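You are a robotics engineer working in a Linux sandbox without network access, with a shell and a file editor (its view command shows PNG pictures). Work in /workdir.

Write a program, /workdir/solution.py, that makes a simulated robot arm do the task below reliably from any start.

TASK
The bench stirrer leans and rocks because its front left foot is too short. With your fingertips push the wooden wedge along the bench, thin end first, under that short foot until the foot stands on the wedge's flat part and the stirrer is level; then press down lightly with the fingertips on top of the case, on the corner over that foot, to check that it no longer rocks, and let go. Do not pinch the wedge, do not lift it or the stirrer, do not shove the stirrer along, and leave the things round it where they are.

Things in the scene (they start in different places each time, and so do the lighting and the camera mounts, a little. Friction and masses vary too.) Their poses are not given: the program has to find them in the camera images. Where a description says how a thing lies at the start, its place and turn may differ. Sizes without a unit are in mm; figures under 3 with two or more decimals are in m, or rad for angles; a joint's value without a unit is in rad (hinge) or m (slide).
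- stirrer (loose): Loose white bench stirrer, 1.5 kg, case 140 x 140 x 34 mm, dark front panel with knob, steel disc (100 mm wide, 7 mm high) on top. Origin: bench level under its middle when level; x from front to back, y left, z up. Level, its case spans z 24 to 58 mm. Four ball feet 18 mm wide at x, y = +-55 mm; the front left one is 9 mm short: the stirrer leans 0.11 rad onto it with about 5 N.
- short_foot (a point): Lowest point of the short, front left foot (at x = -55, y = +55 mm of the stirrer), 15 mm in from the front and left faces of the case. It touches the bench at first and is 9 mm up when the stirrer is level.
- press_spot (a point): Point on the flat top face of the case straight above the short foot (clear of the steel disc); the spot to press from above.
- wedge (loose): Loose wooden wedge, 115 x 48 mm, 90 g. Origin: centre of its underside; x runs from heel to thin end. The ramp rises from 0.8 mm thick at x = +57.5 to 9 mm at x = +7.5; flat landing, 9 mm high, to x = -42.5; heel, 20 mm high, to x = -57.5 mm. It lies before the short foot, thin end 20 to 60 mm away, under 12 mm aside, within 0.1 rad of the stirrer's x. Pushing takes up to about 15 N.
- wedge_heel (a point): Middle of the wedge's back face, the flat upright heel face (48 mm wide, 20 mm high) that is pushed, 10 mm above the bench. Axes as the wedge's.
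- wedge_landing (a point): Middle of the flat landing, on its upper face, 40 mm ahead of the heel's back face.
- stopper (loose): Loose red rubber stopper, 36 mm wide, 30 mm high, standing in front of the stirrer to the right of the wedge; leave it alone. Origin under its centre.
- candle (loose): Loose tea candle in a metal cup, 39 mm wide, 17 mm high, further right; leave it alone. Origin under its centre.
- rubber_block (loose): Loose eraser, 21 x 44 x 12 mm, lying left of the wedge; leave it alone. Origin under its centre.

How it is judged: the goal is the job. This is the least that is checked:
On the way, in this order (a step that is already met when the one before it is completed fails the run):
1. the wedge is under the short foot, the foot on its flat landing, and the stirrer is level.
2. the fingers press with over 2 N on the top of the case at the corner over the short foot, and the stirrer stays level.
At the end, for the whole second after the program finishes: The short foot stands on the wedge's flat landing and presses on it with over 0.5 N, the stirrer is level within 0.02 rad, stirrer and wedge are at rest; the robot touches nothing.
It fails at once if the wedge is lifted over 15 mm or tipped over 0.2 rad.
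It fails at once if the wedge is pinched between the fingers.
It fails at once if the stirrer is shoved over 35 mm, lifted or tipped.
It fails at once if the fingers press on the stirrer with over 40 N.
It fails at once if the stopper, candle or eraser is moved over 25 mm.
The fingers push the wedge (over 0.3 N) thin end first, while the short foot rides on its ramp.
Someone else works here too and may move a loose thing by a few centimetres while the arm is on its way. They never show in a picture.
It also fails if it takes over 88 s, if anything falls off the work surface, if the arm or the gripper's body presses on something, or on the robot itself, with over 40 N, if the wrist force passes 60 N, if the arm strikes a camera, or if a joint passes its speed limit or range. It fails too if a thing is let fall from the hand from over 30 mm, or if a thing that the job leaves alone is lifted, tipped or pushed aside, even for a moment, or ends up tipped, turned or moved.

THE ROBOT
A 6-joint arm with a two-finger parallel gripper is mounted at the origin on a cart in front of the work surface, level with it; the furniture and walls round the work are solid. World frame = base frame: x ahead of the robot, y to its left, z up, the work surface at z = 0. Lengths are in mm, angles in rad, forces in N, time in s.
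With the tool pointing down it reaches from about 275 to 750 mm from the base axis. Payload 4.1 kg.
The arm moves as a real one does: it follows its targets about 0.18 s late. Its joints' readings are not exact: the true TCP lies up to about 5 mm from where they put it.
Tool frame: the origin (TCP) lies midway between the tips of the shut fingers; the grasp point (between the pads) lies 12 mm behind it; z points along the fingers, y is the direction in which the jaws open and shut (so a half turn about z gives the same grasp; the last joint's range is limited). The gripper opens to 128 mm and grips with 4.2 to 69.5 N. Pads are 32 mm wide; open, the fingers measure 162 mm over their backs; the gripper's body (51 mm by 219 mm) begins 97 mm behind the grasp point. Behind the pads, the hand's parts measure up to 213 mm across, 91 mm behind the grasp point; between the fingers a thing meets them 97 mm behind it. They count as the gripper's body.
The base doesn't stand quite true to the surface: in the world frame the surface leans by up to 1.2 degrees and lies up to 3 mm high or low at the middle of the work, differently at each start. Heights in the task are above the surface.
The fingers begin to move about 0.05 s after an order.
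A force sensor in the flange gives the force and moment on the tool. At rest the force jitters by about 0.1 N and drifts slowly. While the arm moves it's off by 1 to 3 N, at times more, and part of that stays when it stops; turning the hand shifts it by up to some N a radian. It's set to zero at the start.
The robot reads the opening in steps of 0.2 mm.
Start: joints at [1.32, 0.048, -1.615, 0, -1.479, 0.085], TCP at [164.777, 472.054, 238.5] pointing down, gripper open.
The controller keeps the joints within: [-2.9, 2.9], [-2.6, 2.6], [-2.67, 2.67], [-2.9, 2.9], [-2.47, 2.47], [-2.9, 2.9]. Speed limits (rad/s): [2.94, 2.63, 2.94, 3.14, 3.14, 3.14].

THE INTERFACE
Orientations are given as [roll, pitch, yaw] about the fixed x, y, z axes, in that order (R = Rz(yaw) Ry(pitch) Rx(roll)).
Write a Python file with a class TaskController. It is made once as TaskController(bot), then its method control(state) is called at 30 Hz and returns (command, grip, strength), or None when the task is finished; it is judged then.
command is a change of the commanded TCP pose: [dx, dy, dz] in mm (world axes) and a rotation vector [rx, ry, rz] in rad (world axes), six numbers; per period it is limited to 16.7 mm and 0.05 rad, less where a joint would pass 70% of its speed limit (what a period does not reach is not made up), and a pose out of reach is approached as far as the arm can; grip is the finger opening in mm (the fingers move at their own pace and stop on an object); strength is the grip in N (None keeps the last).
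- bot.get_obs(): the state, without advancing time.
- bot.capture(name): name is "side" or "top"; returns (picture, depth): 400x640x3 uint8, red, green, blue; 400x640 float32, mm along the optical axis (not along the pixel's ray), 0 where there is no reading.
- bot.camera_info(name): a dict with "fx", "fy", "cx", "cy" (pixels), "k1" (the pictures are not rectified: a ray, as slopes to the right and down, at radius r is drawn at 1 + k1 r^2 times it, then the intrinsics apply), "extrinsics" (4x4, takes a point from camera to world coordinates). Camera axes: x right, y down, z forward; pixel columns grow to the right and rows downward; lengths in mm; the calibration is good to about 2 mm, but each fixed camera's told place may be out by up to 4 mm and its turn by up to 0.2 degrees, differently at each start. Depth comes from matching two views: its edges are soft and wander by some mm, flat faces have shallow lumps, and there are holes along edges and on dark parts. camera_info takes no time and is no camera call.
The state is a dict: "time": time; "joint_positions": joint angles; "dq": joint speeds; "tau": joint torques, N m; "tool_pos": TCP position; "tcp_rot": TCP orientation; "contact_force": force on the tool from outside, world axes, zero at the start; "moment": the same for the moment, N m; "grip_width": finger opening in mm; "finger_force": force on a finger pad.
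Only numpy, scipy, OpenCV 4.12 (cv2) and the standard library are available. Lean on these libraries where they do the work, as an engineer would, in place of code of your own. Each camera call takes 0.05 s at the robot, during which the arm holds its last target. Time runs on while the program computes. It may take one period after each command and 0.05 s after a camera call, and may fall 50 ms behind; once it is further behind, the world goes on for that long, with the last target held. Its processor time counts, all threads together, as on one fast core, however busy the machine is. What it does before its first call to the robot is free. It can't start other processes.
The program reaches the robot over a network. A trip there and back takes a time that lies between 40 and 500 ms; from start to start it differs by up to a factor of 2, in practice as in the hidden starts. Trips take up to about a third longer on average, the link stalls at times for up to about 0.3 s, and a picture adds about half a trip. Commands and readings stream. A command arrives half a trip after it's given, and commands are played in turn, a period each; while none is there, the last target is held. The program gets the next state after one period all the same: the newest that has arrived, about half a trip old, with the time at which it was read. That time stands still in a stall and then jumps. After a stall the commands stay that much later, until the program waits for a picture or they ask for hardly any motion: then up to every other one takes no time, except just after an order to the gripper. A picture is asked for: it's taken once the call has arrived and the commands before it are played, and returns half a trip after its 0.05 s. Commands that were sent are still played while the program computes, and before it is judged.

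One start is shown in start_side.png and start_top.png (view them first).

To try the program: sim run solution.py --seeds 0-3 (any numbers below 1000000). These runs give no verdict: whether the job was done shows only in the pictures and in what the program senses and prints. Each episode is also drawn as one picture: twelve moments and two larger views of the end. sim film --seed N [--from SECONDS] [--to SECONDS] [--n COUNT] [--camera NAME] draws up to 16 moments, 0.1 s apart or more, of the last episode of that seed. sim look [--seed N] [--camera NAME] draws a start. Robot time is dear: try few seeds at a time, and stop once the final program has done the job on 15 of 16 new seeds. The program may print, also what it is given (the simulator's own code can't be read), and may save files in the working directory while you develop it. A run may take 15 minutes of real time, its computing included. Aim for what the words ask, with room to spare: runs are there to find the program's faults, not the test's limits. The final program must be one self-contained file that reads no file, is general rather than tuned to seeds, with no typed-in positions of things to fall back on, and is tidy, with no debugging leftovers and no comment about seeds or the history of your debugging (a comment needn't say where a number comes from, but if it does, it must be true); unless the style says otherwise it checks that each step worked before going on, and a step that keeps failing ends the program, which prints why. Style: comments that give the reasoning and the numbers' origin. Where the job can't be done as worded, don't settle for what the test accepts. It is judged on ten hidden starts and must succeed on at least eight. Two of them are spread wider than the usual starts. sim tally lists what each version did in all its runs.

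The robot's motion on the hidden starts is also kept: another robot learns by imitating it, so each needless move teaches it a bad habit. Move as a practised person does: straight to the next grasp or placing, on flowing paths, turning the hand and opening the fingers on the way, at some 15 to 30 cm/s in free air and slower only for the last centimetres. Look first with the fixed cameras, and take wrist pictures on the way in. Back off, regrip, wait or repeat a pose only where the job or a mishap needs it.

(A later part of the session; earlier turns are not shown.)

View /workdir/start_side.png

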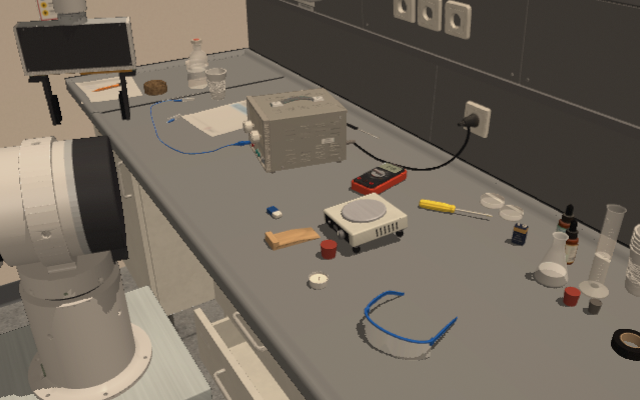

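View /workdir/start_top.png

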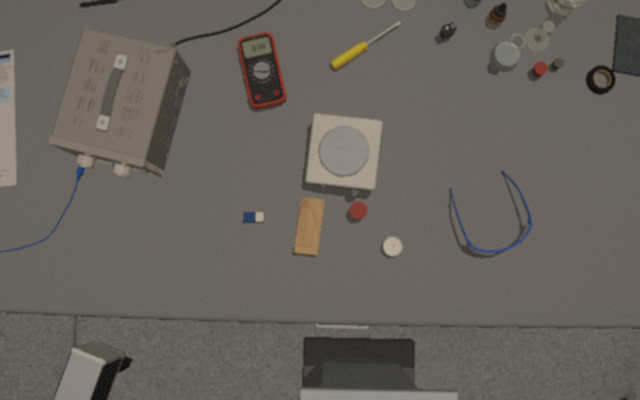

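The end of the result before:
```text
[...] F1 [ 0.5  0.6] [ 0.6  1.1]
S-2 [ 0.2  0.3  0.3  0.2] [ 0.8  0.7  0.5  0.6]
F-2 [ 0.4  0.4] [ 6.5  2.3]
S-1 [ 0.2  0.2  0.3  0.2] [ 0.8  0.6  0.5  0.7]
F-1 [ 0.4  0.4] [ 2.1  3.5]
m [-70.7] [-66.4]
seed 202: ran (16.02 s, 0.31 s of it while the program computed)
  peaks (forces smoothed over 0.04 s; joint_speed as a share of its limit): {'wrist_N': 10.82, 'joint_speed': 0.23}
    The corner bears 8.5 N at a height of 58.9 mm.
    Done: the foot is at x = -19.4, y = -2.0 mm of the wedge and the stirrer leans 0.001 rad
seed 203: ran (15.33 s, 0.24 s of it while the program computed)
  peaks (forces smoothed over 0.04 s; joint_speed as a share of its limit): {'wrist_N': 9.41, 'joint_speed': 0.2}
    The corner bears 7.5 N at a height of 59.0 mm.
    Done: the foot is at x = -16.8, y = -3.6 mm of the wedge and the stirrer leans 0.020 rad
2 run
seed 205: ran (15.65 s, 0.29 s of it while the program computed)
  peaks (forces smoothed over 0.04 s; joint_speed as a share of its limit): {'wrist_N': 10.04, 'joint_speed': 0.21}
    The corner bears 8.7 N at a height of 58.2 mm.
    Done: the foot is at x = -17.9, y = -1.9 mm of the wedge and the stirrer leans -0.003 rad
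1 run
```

```bash
cd /workdir; sim run solution.py --seeds 300-307 | grep -v -E "drawn|printed"; sim tally | tail -1
```

```text
seed 300: ran (15.89 s, 0.32 s of it while the program computed)
  peaks (forces smoothed over 0.04 s; joint_speed as a share of its limit): {'wrist_N': 12.56, 'joint_speed': 0.22}
    The corner bears 9.8 N at a height of 58.4 mm.
    Done: the foot is at x = -20.3, y = -1.0 mm of the wedge and the stirrer leans -0.003 rad
seed 301: ran (15.3 s, 0.16 s of it while the program computed)
  peaks (forces smoothed over 0.04 s; joint_speed as a share of its limit): {'wrist_N': 8.18, 'joint_speed': 0.23}
    The corner bears 7.6 N at a height of 58.6 mm.
    Done: the foot is at x = -18.2, y = -1.2 mm of the wedge and the stirrer leans -0.002 rad
seed 302: ran (14.75 s, 0.29 s of it while the program computed)
  peaks (forces smoothed over 0.04 s; joint_speed as a share of its limit): {'wrist_N': 11.51, 'joint_speed': 0.2}
    The corner bears 7.9 N at a height of 58.6 mm.
    Done: the foot is at x = -20.1, y = -1.8 mm of the wedge and the stirrer leans -0.006 rad
seed 303: ran (16.35 s, 0.34 s of it while the program computed)
  peaks (forces smoothed over 0.04 s; joint_speed as a share of its limit): {'wrist_N': 9.95, 'joint_speed': 0.22}
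    The corner bears 8.7 N at a height of 58.0 mm.
    Done: the foot is at x = -18.7, y = -1.8 mm of the wedge and the stirrer leans -0.003 rad
seed 304: ran (15.14 s, 0.33 s of it while the program computed)
  peaks (forces smoothed over 0.04 s; joint_speed as a share of its limit): {'wrist_N': 9.82, 'joint_speed': 0.22}
    The corner bears 8.9 N at a height of 58.6 mm.
    Done: the foot is at x = -18.2, y = -1.4 mm of the wedge and the stirrer leans -0.004 rad
seed 305: ran (16.0 s, 0.29 s of it while the program computed)
  peaks (forces smoothed over 0.04 s; joint_speed as a share of its limit): {'wrist_N': 9.63, 'joint_speed': 0.22}
    The corner bears 9.5 N at a height of 58.8 mm.
    Done: the foot is at x = -18.6, y = -2.1 mm of the wedge and the stirrer leans 0.001 rad
seed 306: ran (14.65 s, 0.18 s of it while the program computed)
  peaks (forces smoothed over 0.04 s; joint_speed as a share of its limit): {'wrist_N': 10.96, 'joint_speed': 0.19}
    The corner bears 7.1 N at a height of 58.2 mm.
    Done: the foot is at x = -19.1, y = -2.2 mm of the wedge and the stirrer leans -0.003 rad
seed 307: ran (14.89 s, 0.27 s of it while the program computed)
  peaks (forces smoothed over 0.04 s; joint_speed as a share of its limit): {'wrist_N': 8.92, 'joint_speed': 0.25}
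    The corner bears 8.4 N at a height of 59.7 mm.
    Done: the foot is at x = -15.4, y = -0.1 mm of the wedge and the stirrer leans -0.001 rad
8 run
version 18, solution.py as it stands: 11 runs, on seeds 202-203,205,300-307; peak wrist force 13 N, highest fall 0 mm, largest shift of a thing to be left alone 13 mm
```

```bash
cd /workdir; sim run solution.py --seeds 308-315 | grep -v -E "printed" | grep -v -E "seed 3(0[89]|1[0-4]) drawn"; sim tally | tail -1; cp $(ls -t pics/film_*_315.png | head -1) v.png; sed -n '75,420p' solution.py
```

View /workdir/v.png

```text
seed 308: ran (16.18 s, 0.23 s of it while the program computed)
  peaks (forces smoothed over 0.04 s; joint_speed as a share of its limit): {'wrist_N': 9.1, 'joint_speed': 0.2}
    The corner bears 8.1 N at a height of 56.7 mm.
    Done: the foot is at x = -16.9, y = -1.4 mm of the wedge and the stirrer leans -0.001 rad
seed 309: ran (14.01 s, 0.22 s of it while the program computed)
  peaks (forces smoothed over 0.04 s; joint_speed as a share of its limit): {'wrist_N': 12.47, 'joint_speed': 0.23}
    The corner bears 9.3 N at a height of 61.4 mm.
    Done: the foot is at x = -21.1, y = 0.3 mm of the wedge and the stirrer leans -0.001 rad
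seed 310: ran (15.36 s, 0.21 s of it while the program computed)
  peaks (forces smoothed over 0.04 s; joint_speed as a share of its limit): {'wrist_N': 11.51, 'joint_speed': 0.19}
    The corner bears 8.7 N at a height of 58.2 mm.
    Done: the foot is at x = -18.9, y = -2.5 mm of the wedge and the stirrer leans -0.001 rad
seed 311: ran (16.34 s, 0.23 s of it while the program computed)
  peaks (forces smoothed over 0.04 s; joint_speed as a share of its limit): {'wrist_N': 8.79, 'joint_speed': 0.21}
    The corner bears 7.9 N at a height of 57.5 mm.
    Done: the foot is at x = -19.8, y = -1.2 mm of the wedge and the stirrer leans -0.005 rad
seed 312: ran (16.32 s, 0.27 s of it while the program computed)
  peaks (forces smoothed over 0.04 s; joint_speed as a share of its limit): {'wrist_N': 10.72, 'joint_speed': 0.21}
    The corner bears 7.9 N at a height of 56.6 mm.
    Done: the foot is at x = -19.1, y = -3.9 mm of the wedge and the stirrer leans 0.002 rad
seed 313: ran (15.67 s, 0.3 s of it while the program computed)
  peaks (forces smoothed over 0.04 s; joint_speed as a share of its limit): {'wrist_N': 16.54, 'joint_speed': 0.23}
    The corner bears 9.0 N at a height of 59.0 mm.
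    Done: the foot is at x = -20.8, y = -2.0 mm of the wedge and the stirrer leans -0.002 rad
seed 314: ran (15.16 s, 0.17 s of it while the program computed)
  peaks (forces smoothed over 0.04 s; joint_speed as a share of its limit): {'wrist_N': 9.18, 'joint_speed': 0.2}
    The corner bears 7.9 N at a height of 57.6 mm.
    Done: the foot is at x = -17.3, y = -3.4 mm of the wedge and the stirrer leans -0.002 rad
seed 315: ran (15.04 s, 0.28 s of it while the program computed)
  peaks (forces smoothed over 0.04 s; joint_speed as a share of its limit): {'wrist_N': 17.28, 'joint_speed': 0.22}
    The corner bears 8.6 N at a height of 58.4 mm.
    Done: the foot is at x = -21.4, y = -2.6 mm of the wedge and the stirrer leans 0.000 rad
seed 315 drawn, picture: /workdir/pics/film_79_315.png
8 run
version 18, solution.py as it stands: 19 runs, on seeds 202-203,205,300-315; peak wrist force 17 N, highest fall 0 mm, largest shift of a thing to be left alone 13 mm
POSE_SPREAD = np.array([10.0, 10.0, 0.1, 0.1])    # how far a first guess at a pose may be out

DOWN = Rotation.from_euler("x", np.pi)


class Failure(Exception):
    """The job cannot go on; the text says why."""


# ======================================== Geometry ========================================

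def prism(profile, half_width):
    """Corners of an (x, z) profile drawn out to both sides in y."""
    return np.array([[x, y, z] for x, z in profile for y in (-half_width, half_width)], float)


def box(half_length, half_width, bottom, top):
    return prism([(x, z) for x in (-half_length, half_length) for z in (bottom, top)], half_width)


# The wedge as two convex parts: heel, and ramp with landing.
WEDGE = [prism([(-57.5, 0), (-42.5, 0), (-42.5, 20), (-57.5, 20)], 24),
         prism([(-57.5, 0), (57.5, 0), (57.5, 0.8), (7.5, 9), (-57.5, 9)], 24)]
CASE = box(CASE_HALF, CASE_HALF, CASE_BOTTOM, CASE_TOP)
# Measured in pictures: the case's outline, which its rounded edges make a little smaller, and its
# dark marks (front panel, six slits in the right side). A shadow can leave the case as grey as
# the bench, but the marks always show.
SHELL = [box(68.8, 68.8, 25.8, 56.6)]
MARKS = [prism([(-70, 28.8), (-70, 53.2)], 56.0)] + [
    box(2.0, 0.0, 31, 51) + [x, -70.0, 0.0] for x in np.arange(-9.5, 41, 10)]
# A finger as it shows in side pictures: a dark thing looks about 1 mm smaller all round.
FINGER = box(15.3, 6.0, 1.2, 100)
# What the hand may hide, with some mm to spare; z runs up from the fingertips.
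FINGERS_COVER, BODY_COVER = box(20, 26, -4, 110), box(30, 114, 100, 215)


def rot_z(angle):
    c, s = np.cos(angle), np.sin(angle)
    return np.array([[c, -s, 0.0], [s, c, 0.0], [0.0, 0.0, 1.0]])


def wrap(angle):
    return (angle + np.pi) % (2 * np.pi) - np.pi


def on_wedge(pose, points):
    """Bench coordinates of points given in the wedge's frame."""
    return np.asarray(points) @ rot_z(pose[2]).T + [pose[0], pose[1], 0.0]


def on_stirrer(pose, points):
    """The same for the stirrer, which leans about the line through its other two feet's centres."""
    lean = cv2.Rodrigues(pose[3] * np.array([-1.0, -1.0, 0.0]) / np.sqrt(2))[0]
    pivot = np.array([0.0, 0.0, FOOT_RADIUS])
    return on_wedge(pose, (points - pivot) @ lean.T + pivot)


def on_hand(pose, points):
    """The same for the hand: x across the pads, y along the jaws, z up from the tips."""
    return points @ cv2.Rodrigues(pose[3:])[0].T + pose[:3]


def hand_pose(position, yaw):
    return np.r_[position, 0.0, 0.0, yaw]


def foot_on_wedge(stirrer, wedge):
    """The short foot's (x, y) in the wedge's frame."""
    return ((on_stirrer(stirrer, SHORT_FOOT) - [*wedge[:2], 0.0]) @ rot_z(wedge[2]))[:2]


def grid(span, step):
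    ticks = np.arange(-span, span + step / 2, step)
    return np.array([[x, y, 0.0] for x in ticks for y in ticks])


# ========================================= Vision =========================================

class Camera:
    def __init__(self, info):
        self.focal = np.array([info["fx"], info["fy"]])
        self.centre = np.array([info["cx"], info["cy"]])
        self.k1 = info["k1"]
        pose = np.array(info["extrinsics"], float)
        self.axes, self.place = pose[:3, :3], pose[:3, 3]

    def project(self, points):
        local = (points - self.place) @ self.axes
        ray = local[..., :2] / local[..., 2:]
        return ray * (1 + self.k1 * (ray ** 2).sum(-1, keepdims=True)) * self.focal + self.centre

    def rays(self, pixels):
        """Directions through the pixels, of unit length along the optical axis."""
        drawn = ((pixels - self.centre) / self.focal).reshape(-1, 1, 2)
        ray = cv2.undistortPoints(drawn, np.eye(3), np.array([self.k1, 0, 0, 0])).reshape(-1, 2)
        return np.c_[ray, np.ones(len(ray))] @ self.axes.T

    def depth_excess(self, depth, points):
        """Depth read less depth expected, for those points that have a reading."""
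        read = sample(depth, self.project(points), cv2.INTER_NEAREST)
        return (read - (points - self.place) @ self.axes[:, 2])[read > 0]


def sample(image, pixels, method=cv2.INTER_LINEAR):
    where = pixels.astype(np.float32).reshape(-1, pixels.shape[-2], 2)
    return cv2.remap(image, where, None, method).reshape(pixels.shape[:-1] + image.shape[2:])


def balance(picture, bench_pixels):
    """Colours relative to the bench's, which takes out the light's strength and tint."""
    rgb = picture.astype(np.float32)
    return rgb / np.median(sample(rgb, bench_pixels), axis=0)


def brightness(rgb):
    return rgb.mean(axis=2)


def lightness(rgb):
    """Logarithmic brightness, in which an edge is as strong in the shade as in the light."""
    return np.log(brightness(rgb) + 0.05)


def woodiness(rgb):
    """High on wood; near zero on the bench, shadows, fingers and the red stopper."""
    return rgb[..., 1] - rgb[..., 2]


def survey_bench(camera, depth):
    """The bench's upward normal, some pixels of bare bench, and every pixel's height above it."""
    half = depth[::2, ::2]
    pixels = 2.0 * np.argwhere(half > 0)[:, ::-1]
    points = camera.place + camera.rays(pixels) * half[half > 0, None]
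    terms = np.c_[points[:, :2], np.ones(len(points))]
    radius = np.hypot(points[:, 0], points[:, 1])
    near = (abs(points[:, 2]) < 25) & (radius > 275) & (radius < 900)
    if near.sum() < 1000:
        raise Failure("the top camera does not see the bench")
    plane = np.array([0.0, 0.0, np.median(points[near, 2])])
    for tolerance in (15, 8, 6, 5, 5):    # closes in on the depth noise, shedding the clutter
        bare = near & (abs(points[:, 2] - terms @ plane) < tolerance)
        plane = np.linalg.lstsq(terms[bare], points[bare, 2], rcond=None)[0]
    height = np.zeros(half.shape, np.float32)
    height[half > 0] = points[:, 2] - terms @ plane
    height = cv2.resize(cv2.medianBlur(height, 3), depth.shape[::-1])
    return np.array([-plane[0], -plane[1], 1.0]), pixels[bare][::10], height


def best_rectangle(camera, mask, z, size, name):
    """Centre and long side's direction of the blob that is most like a rectangle of this size."""
    mask = cv2.morphologyEx(mask.astype(np.uint8), cv2.MORPH_OPEN, np.ones((5, 5), np.uint8))
    best_misfit, best = 0.25 * sum(size), None
    for contour in cv2.findContours(mask, cv2.RETR_EXTERNAL, cv2.CHAIN_APPROX_SIMPLE)[0]:
        rays = camera.rays(contour[:, 0].astype(float))
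        points = camera.place + rays * (z - camera.place[2]) / rays[:, 2:]
        centre, (a, b), degrees = cv2.minAreaRect(points[:, :2].astype(np.float32))
        misfit = abs(max(a, b) - size[0]) + abs(min(a, b) - size[1])
        if misfit < best_misfit:
            best_misfit, best = misfit, (np.array(centre), np.radians(degrees + 90 * (b > a)))
    if best is None:
        raise Failure(f"the {name} is not in the top picture")
    return best


def rough_poses(camera, rgb, height):
    """Stirrer and wedge to within some mm: a tall pale square and a low wooden oblong."""
    case = (height > 36) & (height < 85) & (brightness(rgb) > 0.6)
    case_xy, case_yaw = best_rectangle(camera, case, CASE_TOP, (2 * CASE_HALF,) * 2, "stirrer")
    smooth = cv2.GaussianBlur(rgb, (3, 3), 0)
    wood = (smooth[..., 1] > 1.22 * smooth[..., 2]) & (height < 30)
    # The wedge is only looked for round the stirrer: it starts about 190 mm from its middle.
    around = np.zeros(wood.shape, np.uint8)
    corners = camera.project(grid(300, 300) + [*case_xy, 0.0])
    cv2.fillConvexPoly(around, corners[hull(corners)].astype(np.int32), 1)
    xy, yaw = best_rectangle(camera, wood & (around > 0), 9.0, (WEDGE_LENGTH, WEDGE_WIDTH), "wedge")
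    # The thin end points at the stirrer, and the wedge's direction tells which side is the front.
    if (case_xy - xy) @ [np.cos(yaw), np.sin(yaw)] < 0:
        yaw += np.pi
    yaw = wrap(yaw)
    stirrer = np.r_[0.0, 0.0, yaw + wrap(4 * (case_yaw - yaw)) / 4, START_LEAN]
    stirrer[:2] = case_xy - on_stirrer(stirrer, np.array([0.0, 0.0, CASE_TOP]))[:2]
    return stirrer, np.r_[xy, yaw]


def hull(pixels):
    return cv2.convexHull(pixels.astype(np.float32), returnPoints=False).ravel()


def outside(pixels, corners):
    """How far the pixels lie outside the corners' convex hull (negative inside)."""
    ring = corners[hull(corners)]
    side = np.roll(ring, -1, axis=0) - ring
    normal = np.c_[side[:, 1], -side[:, 0]] / np.linalg.norm(side, axis=1, keepdims=True)
    return (pixels @ normal.T - (ring * normal).sum(1)).max(1)


class Outline:
    """A shape's outline in an image whose values drop by at least `step` on leaving the shape.

    `parts` are convex, `place(pose, points)` puts them on the bench, `covers` are convex things
    in front. Edges give poses to about 1 mm, where the depth maps are off by several.
    """

    def __init__(self, camera, image, parts, place, covers=(), step=0.06):
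        self.camera, self.image, self.parts, self.place = camera, image, parts, place
        self.covers = [camera.project(cover) for cover in covers]
        self.step = step

    def pixels(self, pose, points):
        return self.camera.project(self.place(pose, points))

    def trace(self, pose):
        """Visible points of the outline, their pixels, and the outward normals there."""
        shapes = [self.pixels(pose, part) for part in self.parts]
        points, normals = [], []
        for part, shape in zip(self.parts, shapes):
            ring = hull(shape)
            for i, j in zip(ring, np.roll(ring, -1)):
                du, dv = shape[j] - shape[i]
                length = np.hypot(du, dv)
                for along in np.arange(1.5, length - 1.4, 1.5):
                    points.append(part[i] + along / length * (part[j] - part[i]))
                    normals.append([dv / length, -du / length])
        points, normals = np.array(points), np.array(normals)
        pixels = self.pixels(pose, points)
        keep = np.all([outside(pixels + 1.5 * normals, shape) > 0.7 for shape in shapes]
                      + [outside(pixels, cover) > 2.5 for cover in self.covers], axis=0)
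        if keep.sum() < 8:
            raise Failure("a thing that has to be seen is hidden")
        return points[keep], pixels[keep], normals[keep]

    def scores(self, poses, shifts):
        """For each of these similar poses and each shift, how much of the outline lies on edges."""
        smooth = cv2.GaussianBlur(self.image, (0, 0), 1.0)
        slope = np.dstack([cv2.Sobel(smooth, -1, 1, 0), cv2.Sobel(smooth, -1, 0, 1)]) / 8
        for cover in self.covers:
            cv2.fillConvexPoly(slope, np.round(cover[hull(cover)]).astype(np.int32), (0, 0))
        typical = np.mean(poses, axis=0)
        points, _, normals = (values[::2] for values in self.trace(typical))
        middle = self.place(typical, points).mean(0)
        moves = self.camera.project(middle + shifts) - self.camera.project(middle)
        scores = []
        for pose in poses:
            found = sample(slope, self.pixels(pose, points) + moves[:, None])
            drop = np.maximum(-np.einsum("spk,pk->sp", found, normals.astype(np.float32)), 0)
            scores.append((drop / (drop + self.step)).sum(1))    # faint edges count too
        return np.array(scores)

    def measure(self, pose, reach):
        """Outline points with an edge within `reach` pixels: points, edges, normals, number tried."""
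        points, pixels, normals = self.trace(pose)
        along = np.arange(-reach - 1, reach + 1.01, 0.25)
        profile = sample(self.image, pixels[:, None] + along[:, None] * normals[:, None])
        profile = cv2.GaussianBlur(profile, (7, 1), 1.5)
        drop = profile[:, :-8] - profile[:, 8:]    # across two pixels
        best = drop.argmax(1)
        good = (drop.max(1) > self.step) & (best > 0) & (best < drop.shape[1] - 1)
        edges = pixels + along[4:-4][best, None] * normals
        return points[good], edges[good], normals[good], len(points)


def search(outlines, poses, shifts):
    """The pose and the shift that put most of the outlines on edges."""
    scores = sum(outline.scores(poses, shifts) for outline in outlines)
    pose, shift = np.unravel_index(scores.argmax(), scores.shape)
    return poses[pose], shifts[shift]


def fit(name, outlines, pose, spread, prior=None, reaches=(2, 1.5, 1.5)):
    """The pose that lays the outlines on their edges, held loosely (`spread`) to the prior."""
    prior = pose if prior is None else prior

    def misses(trial, seen):
        return np.concatenate([((outline.pixels(trial, points) - edges) * normals).sum(1)
                               for outline, (points, edges, normals, _) in zip(outlines, seen)])

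    for reach in reaches:
        seen = [outline.measure(pose, reach) for outline in outlines]
        # An edge is good to about half a pixel; the robust loss drops those of shadows and clutter.
        pose = least_squares(lambda trial: np.r_[misses(trial, seen), 0.5 * (trial - prior) / spread],
                             pose, x_scale=spread, loss="cauchy", f_scale=0.7, ftol=1e-3, max_nfev=8).x
    match = (abs(misses(pose, seen)) < 1).sum() / sum(tried for *_, tried in seen)
    if match < MIN_MATCH:
        raise Failure(f"only {match:.0%} of the outline of the {name} was found")
    return pose


def follow(name, outlines, guesses, span):
    """A thing's pose, given that it lies within `span` mm and 0.3 rad of one of the guesses."""
    size = len(guesses[0])
    turns = np.linspace(-0.3, 0.3, 13)[:, None] * np.eye(size)[2]
    pose, shift = search(outlines, np.vstack([guess + turns for guess in guesses]), grid(span, 3.0))
    pose[:2] += shift[:2]
    return fit(name, outlines, pose, POSE_SPREAD[:size])


def stirrer_outlines(camera, rgb, place, covers=()):
    """The stirrer seen from the side: a pale shell with dark marks."""
    light = lightness(rgb)
    return [Outline(camera, light, SHELL, place, covers, 0.1),
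            Outline(camera, -light, MARKS, place, covers, 0.1)]


class Scene:
    """The bench frame and the poses of stirrer and wedge, kept up to date from pictures."""

    def __init__(self, top, top_shot, side, side_shot):
        normal, bench_pixels, height = survey_bench(top, top_shot[1])
        rgb = balance(top_shot[0], bench_pixels)
        stirrer, wedge = rough_poses(top, rgb, height)

        # Depth gives the bench's slope well, but its height worse than the 3 mm the task promises.
        self.tilt = Rotation.align_vectors([normal], [[0.0, 0.0, 1.0]])[0]
        self.middle = np.r_[(stirrer[:2] + wedge[:2]) / 2, 0.0]
        for camera in (top, side):
            camera.axes = self.tilt.inv().as_matrix() @ camera.axes
            camera.place = self.from_world(camera.place)

        # From above the lean does not show, so it is held at the given value.
        self.stirrer = fit("stirrer", [Outline(top, brightness(rgb), SHELL, on_stirrer)],
                           stirrer, POSE_SPREAD * [1, 1, 1, 0.01], reaches=(5, 3, 1.5))
        case = on_stirrer(self.stirrer, CASE)
        self.wedge = fit("wedge", [Outline(top, woodiness(rgb), WEDGE, on_wedge, [case])],
                         wedge, POSE_SPREAD[:3], reaches=(5, 3, 1.5))

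        # Later the arm hides the work from above, so the side camera is shifted to agree with
        # the top one. What difference remains in the stirrer's pose is kept as a correction.
        self.side = side
        rgb = self.side_colours(side_shot[0])
        outlines = stirrer_outlines(side, rgb, lambda e, p: on_stirrer(self.stirrer, p) + e) + [
            Outline(side, woodiness(rgb), WEDGE, lambda e, p: on_wedge(self.wedge, p) + e, [case])]
        _, shift = search(outlines, np.zeros((1, 3)), grid(36, 2.0))
        side.place = side.place - fit("work", outlines, shift, np.full(3, 3.0), prior=np.zeros(3))
        self.stirrer_bias = fit("stirrer", stirrer_outlines(side, rgb, on_stirrer),
                                self.stirrer, POSE_SPREAD) - self.stirrer

    def from_world(self, point):
        return self.tilt.inv().apply(point - self.middle) + self.middle

    def side_colours(self, picture):
        return balance(picture, self.side.project(self.middle + grid(180, 20)))

    def update(self, picture, hand, span, leans):
        """Find stirrer and wedge again, within `span` mm of where they are thought to be."""
        rgb = self.side_colours(picture)
        covers = [on_hand(hand, FINGERS_COVER), on_hand(hand, BODY_COVER)]
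```

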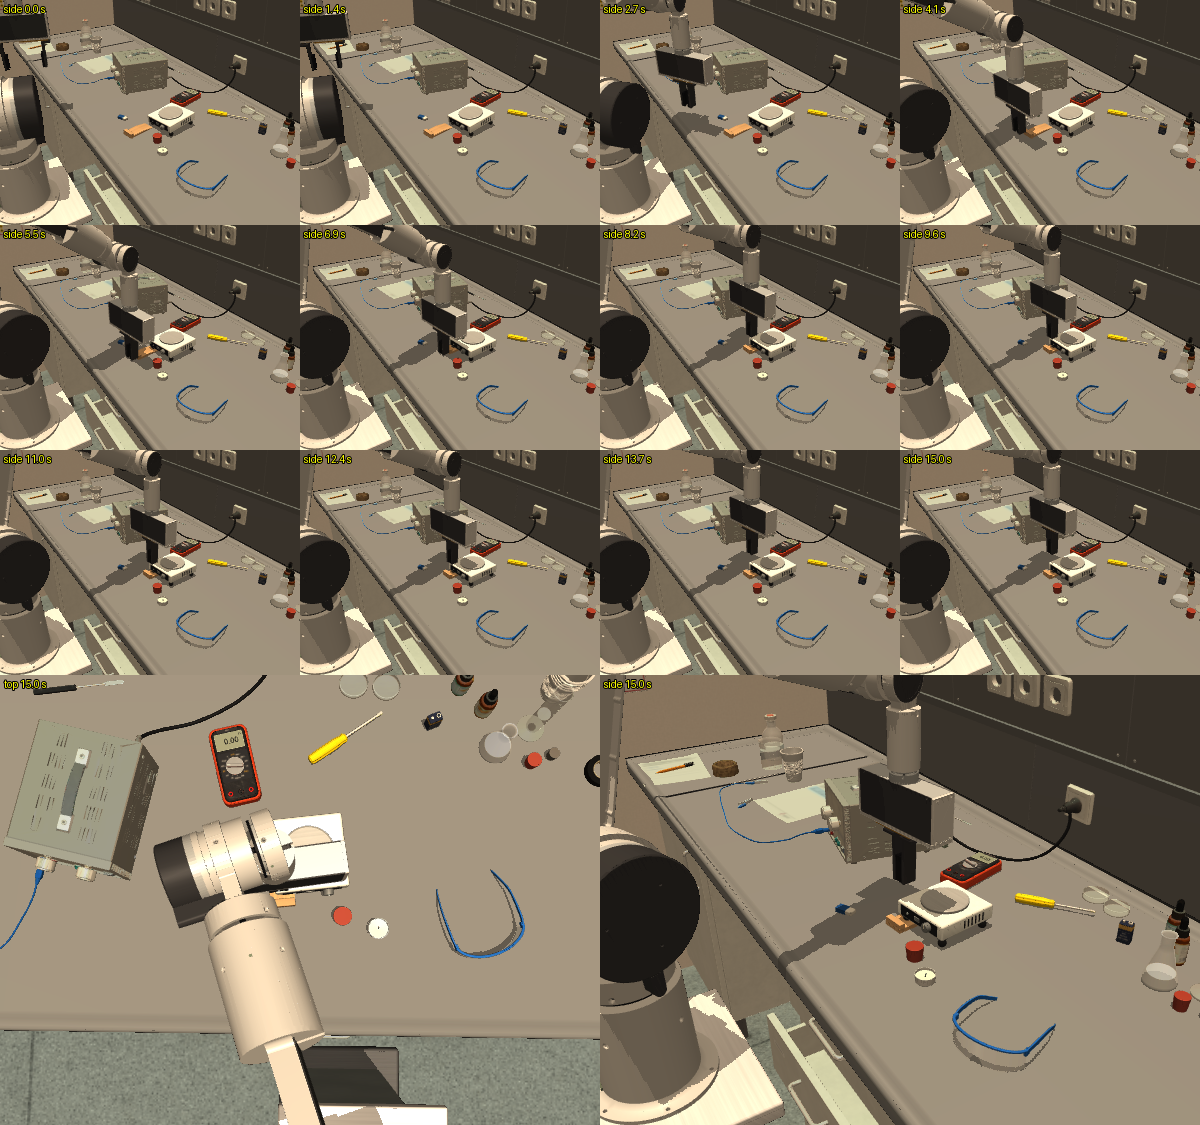

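```bash
cd /workdir; cp solution.py tested.py; sed -i "s/it starts about 190 mm from its middle/it starts within 200 mm of its middle/; s/leans about the line through its other two feet's centres/rocks on the two feet next to the short one/" solution.py
python3 - <<'E'
import ast
def code(f):
    t=ast.parse(open(f).read())
    for n in ast.walk(t):
        if isinstance(n,(ast.FunctionDef,ast.ClassDef,ast.Module)) and ast.get_docstring(n): n.body=n.body[1:]
    return ast.dump(t)
print('code identical:',code('solution.py')==code('tested.py'))
E
diff tested.py solution.py; p=$(sim film --seed 309 --from 10.6 --to 11.2 --n 2 --camera side | sed 's/picture: //'); python3 -c "
import cv2; a=cv2.imread('$p'); print(a.shape); h,w=a.shape[:2]; w//=2; cv2.imwrite('v.png',cv2.resize(a[int(h*.3):int(h*.75),int(w*.35):int(w*.8)],None,fx=5,fy=5,interpolation=cv2.INTER_CUBIC))"
```

View /workdir/v.png

```text
code identical: True
126c126
<     """The same for the stirrer, which leans about the line through its other two feet's centres."""
---
>     """The same for the stirrer, which rocks on the two feet next to the short one."""
245c245
<     # The wedge is only looked for round the stirrer: it starts about 190 mm from its middle.
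---
>     # The wedge is only looked for round the stirrer: it starts within 200 mm of its middle.
(450, 1200, 3)
```

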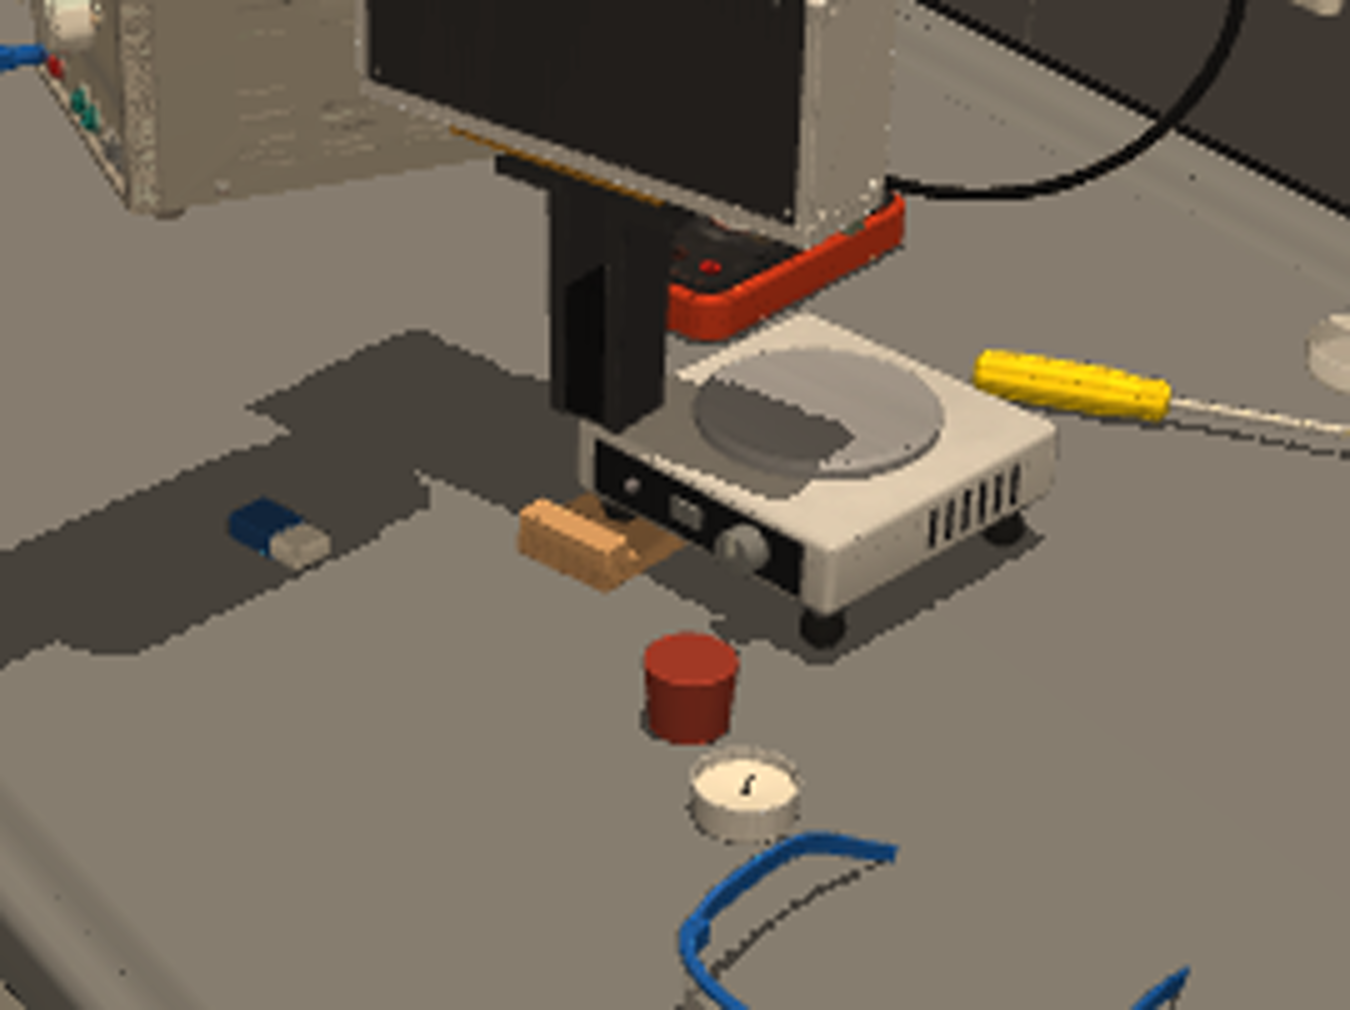

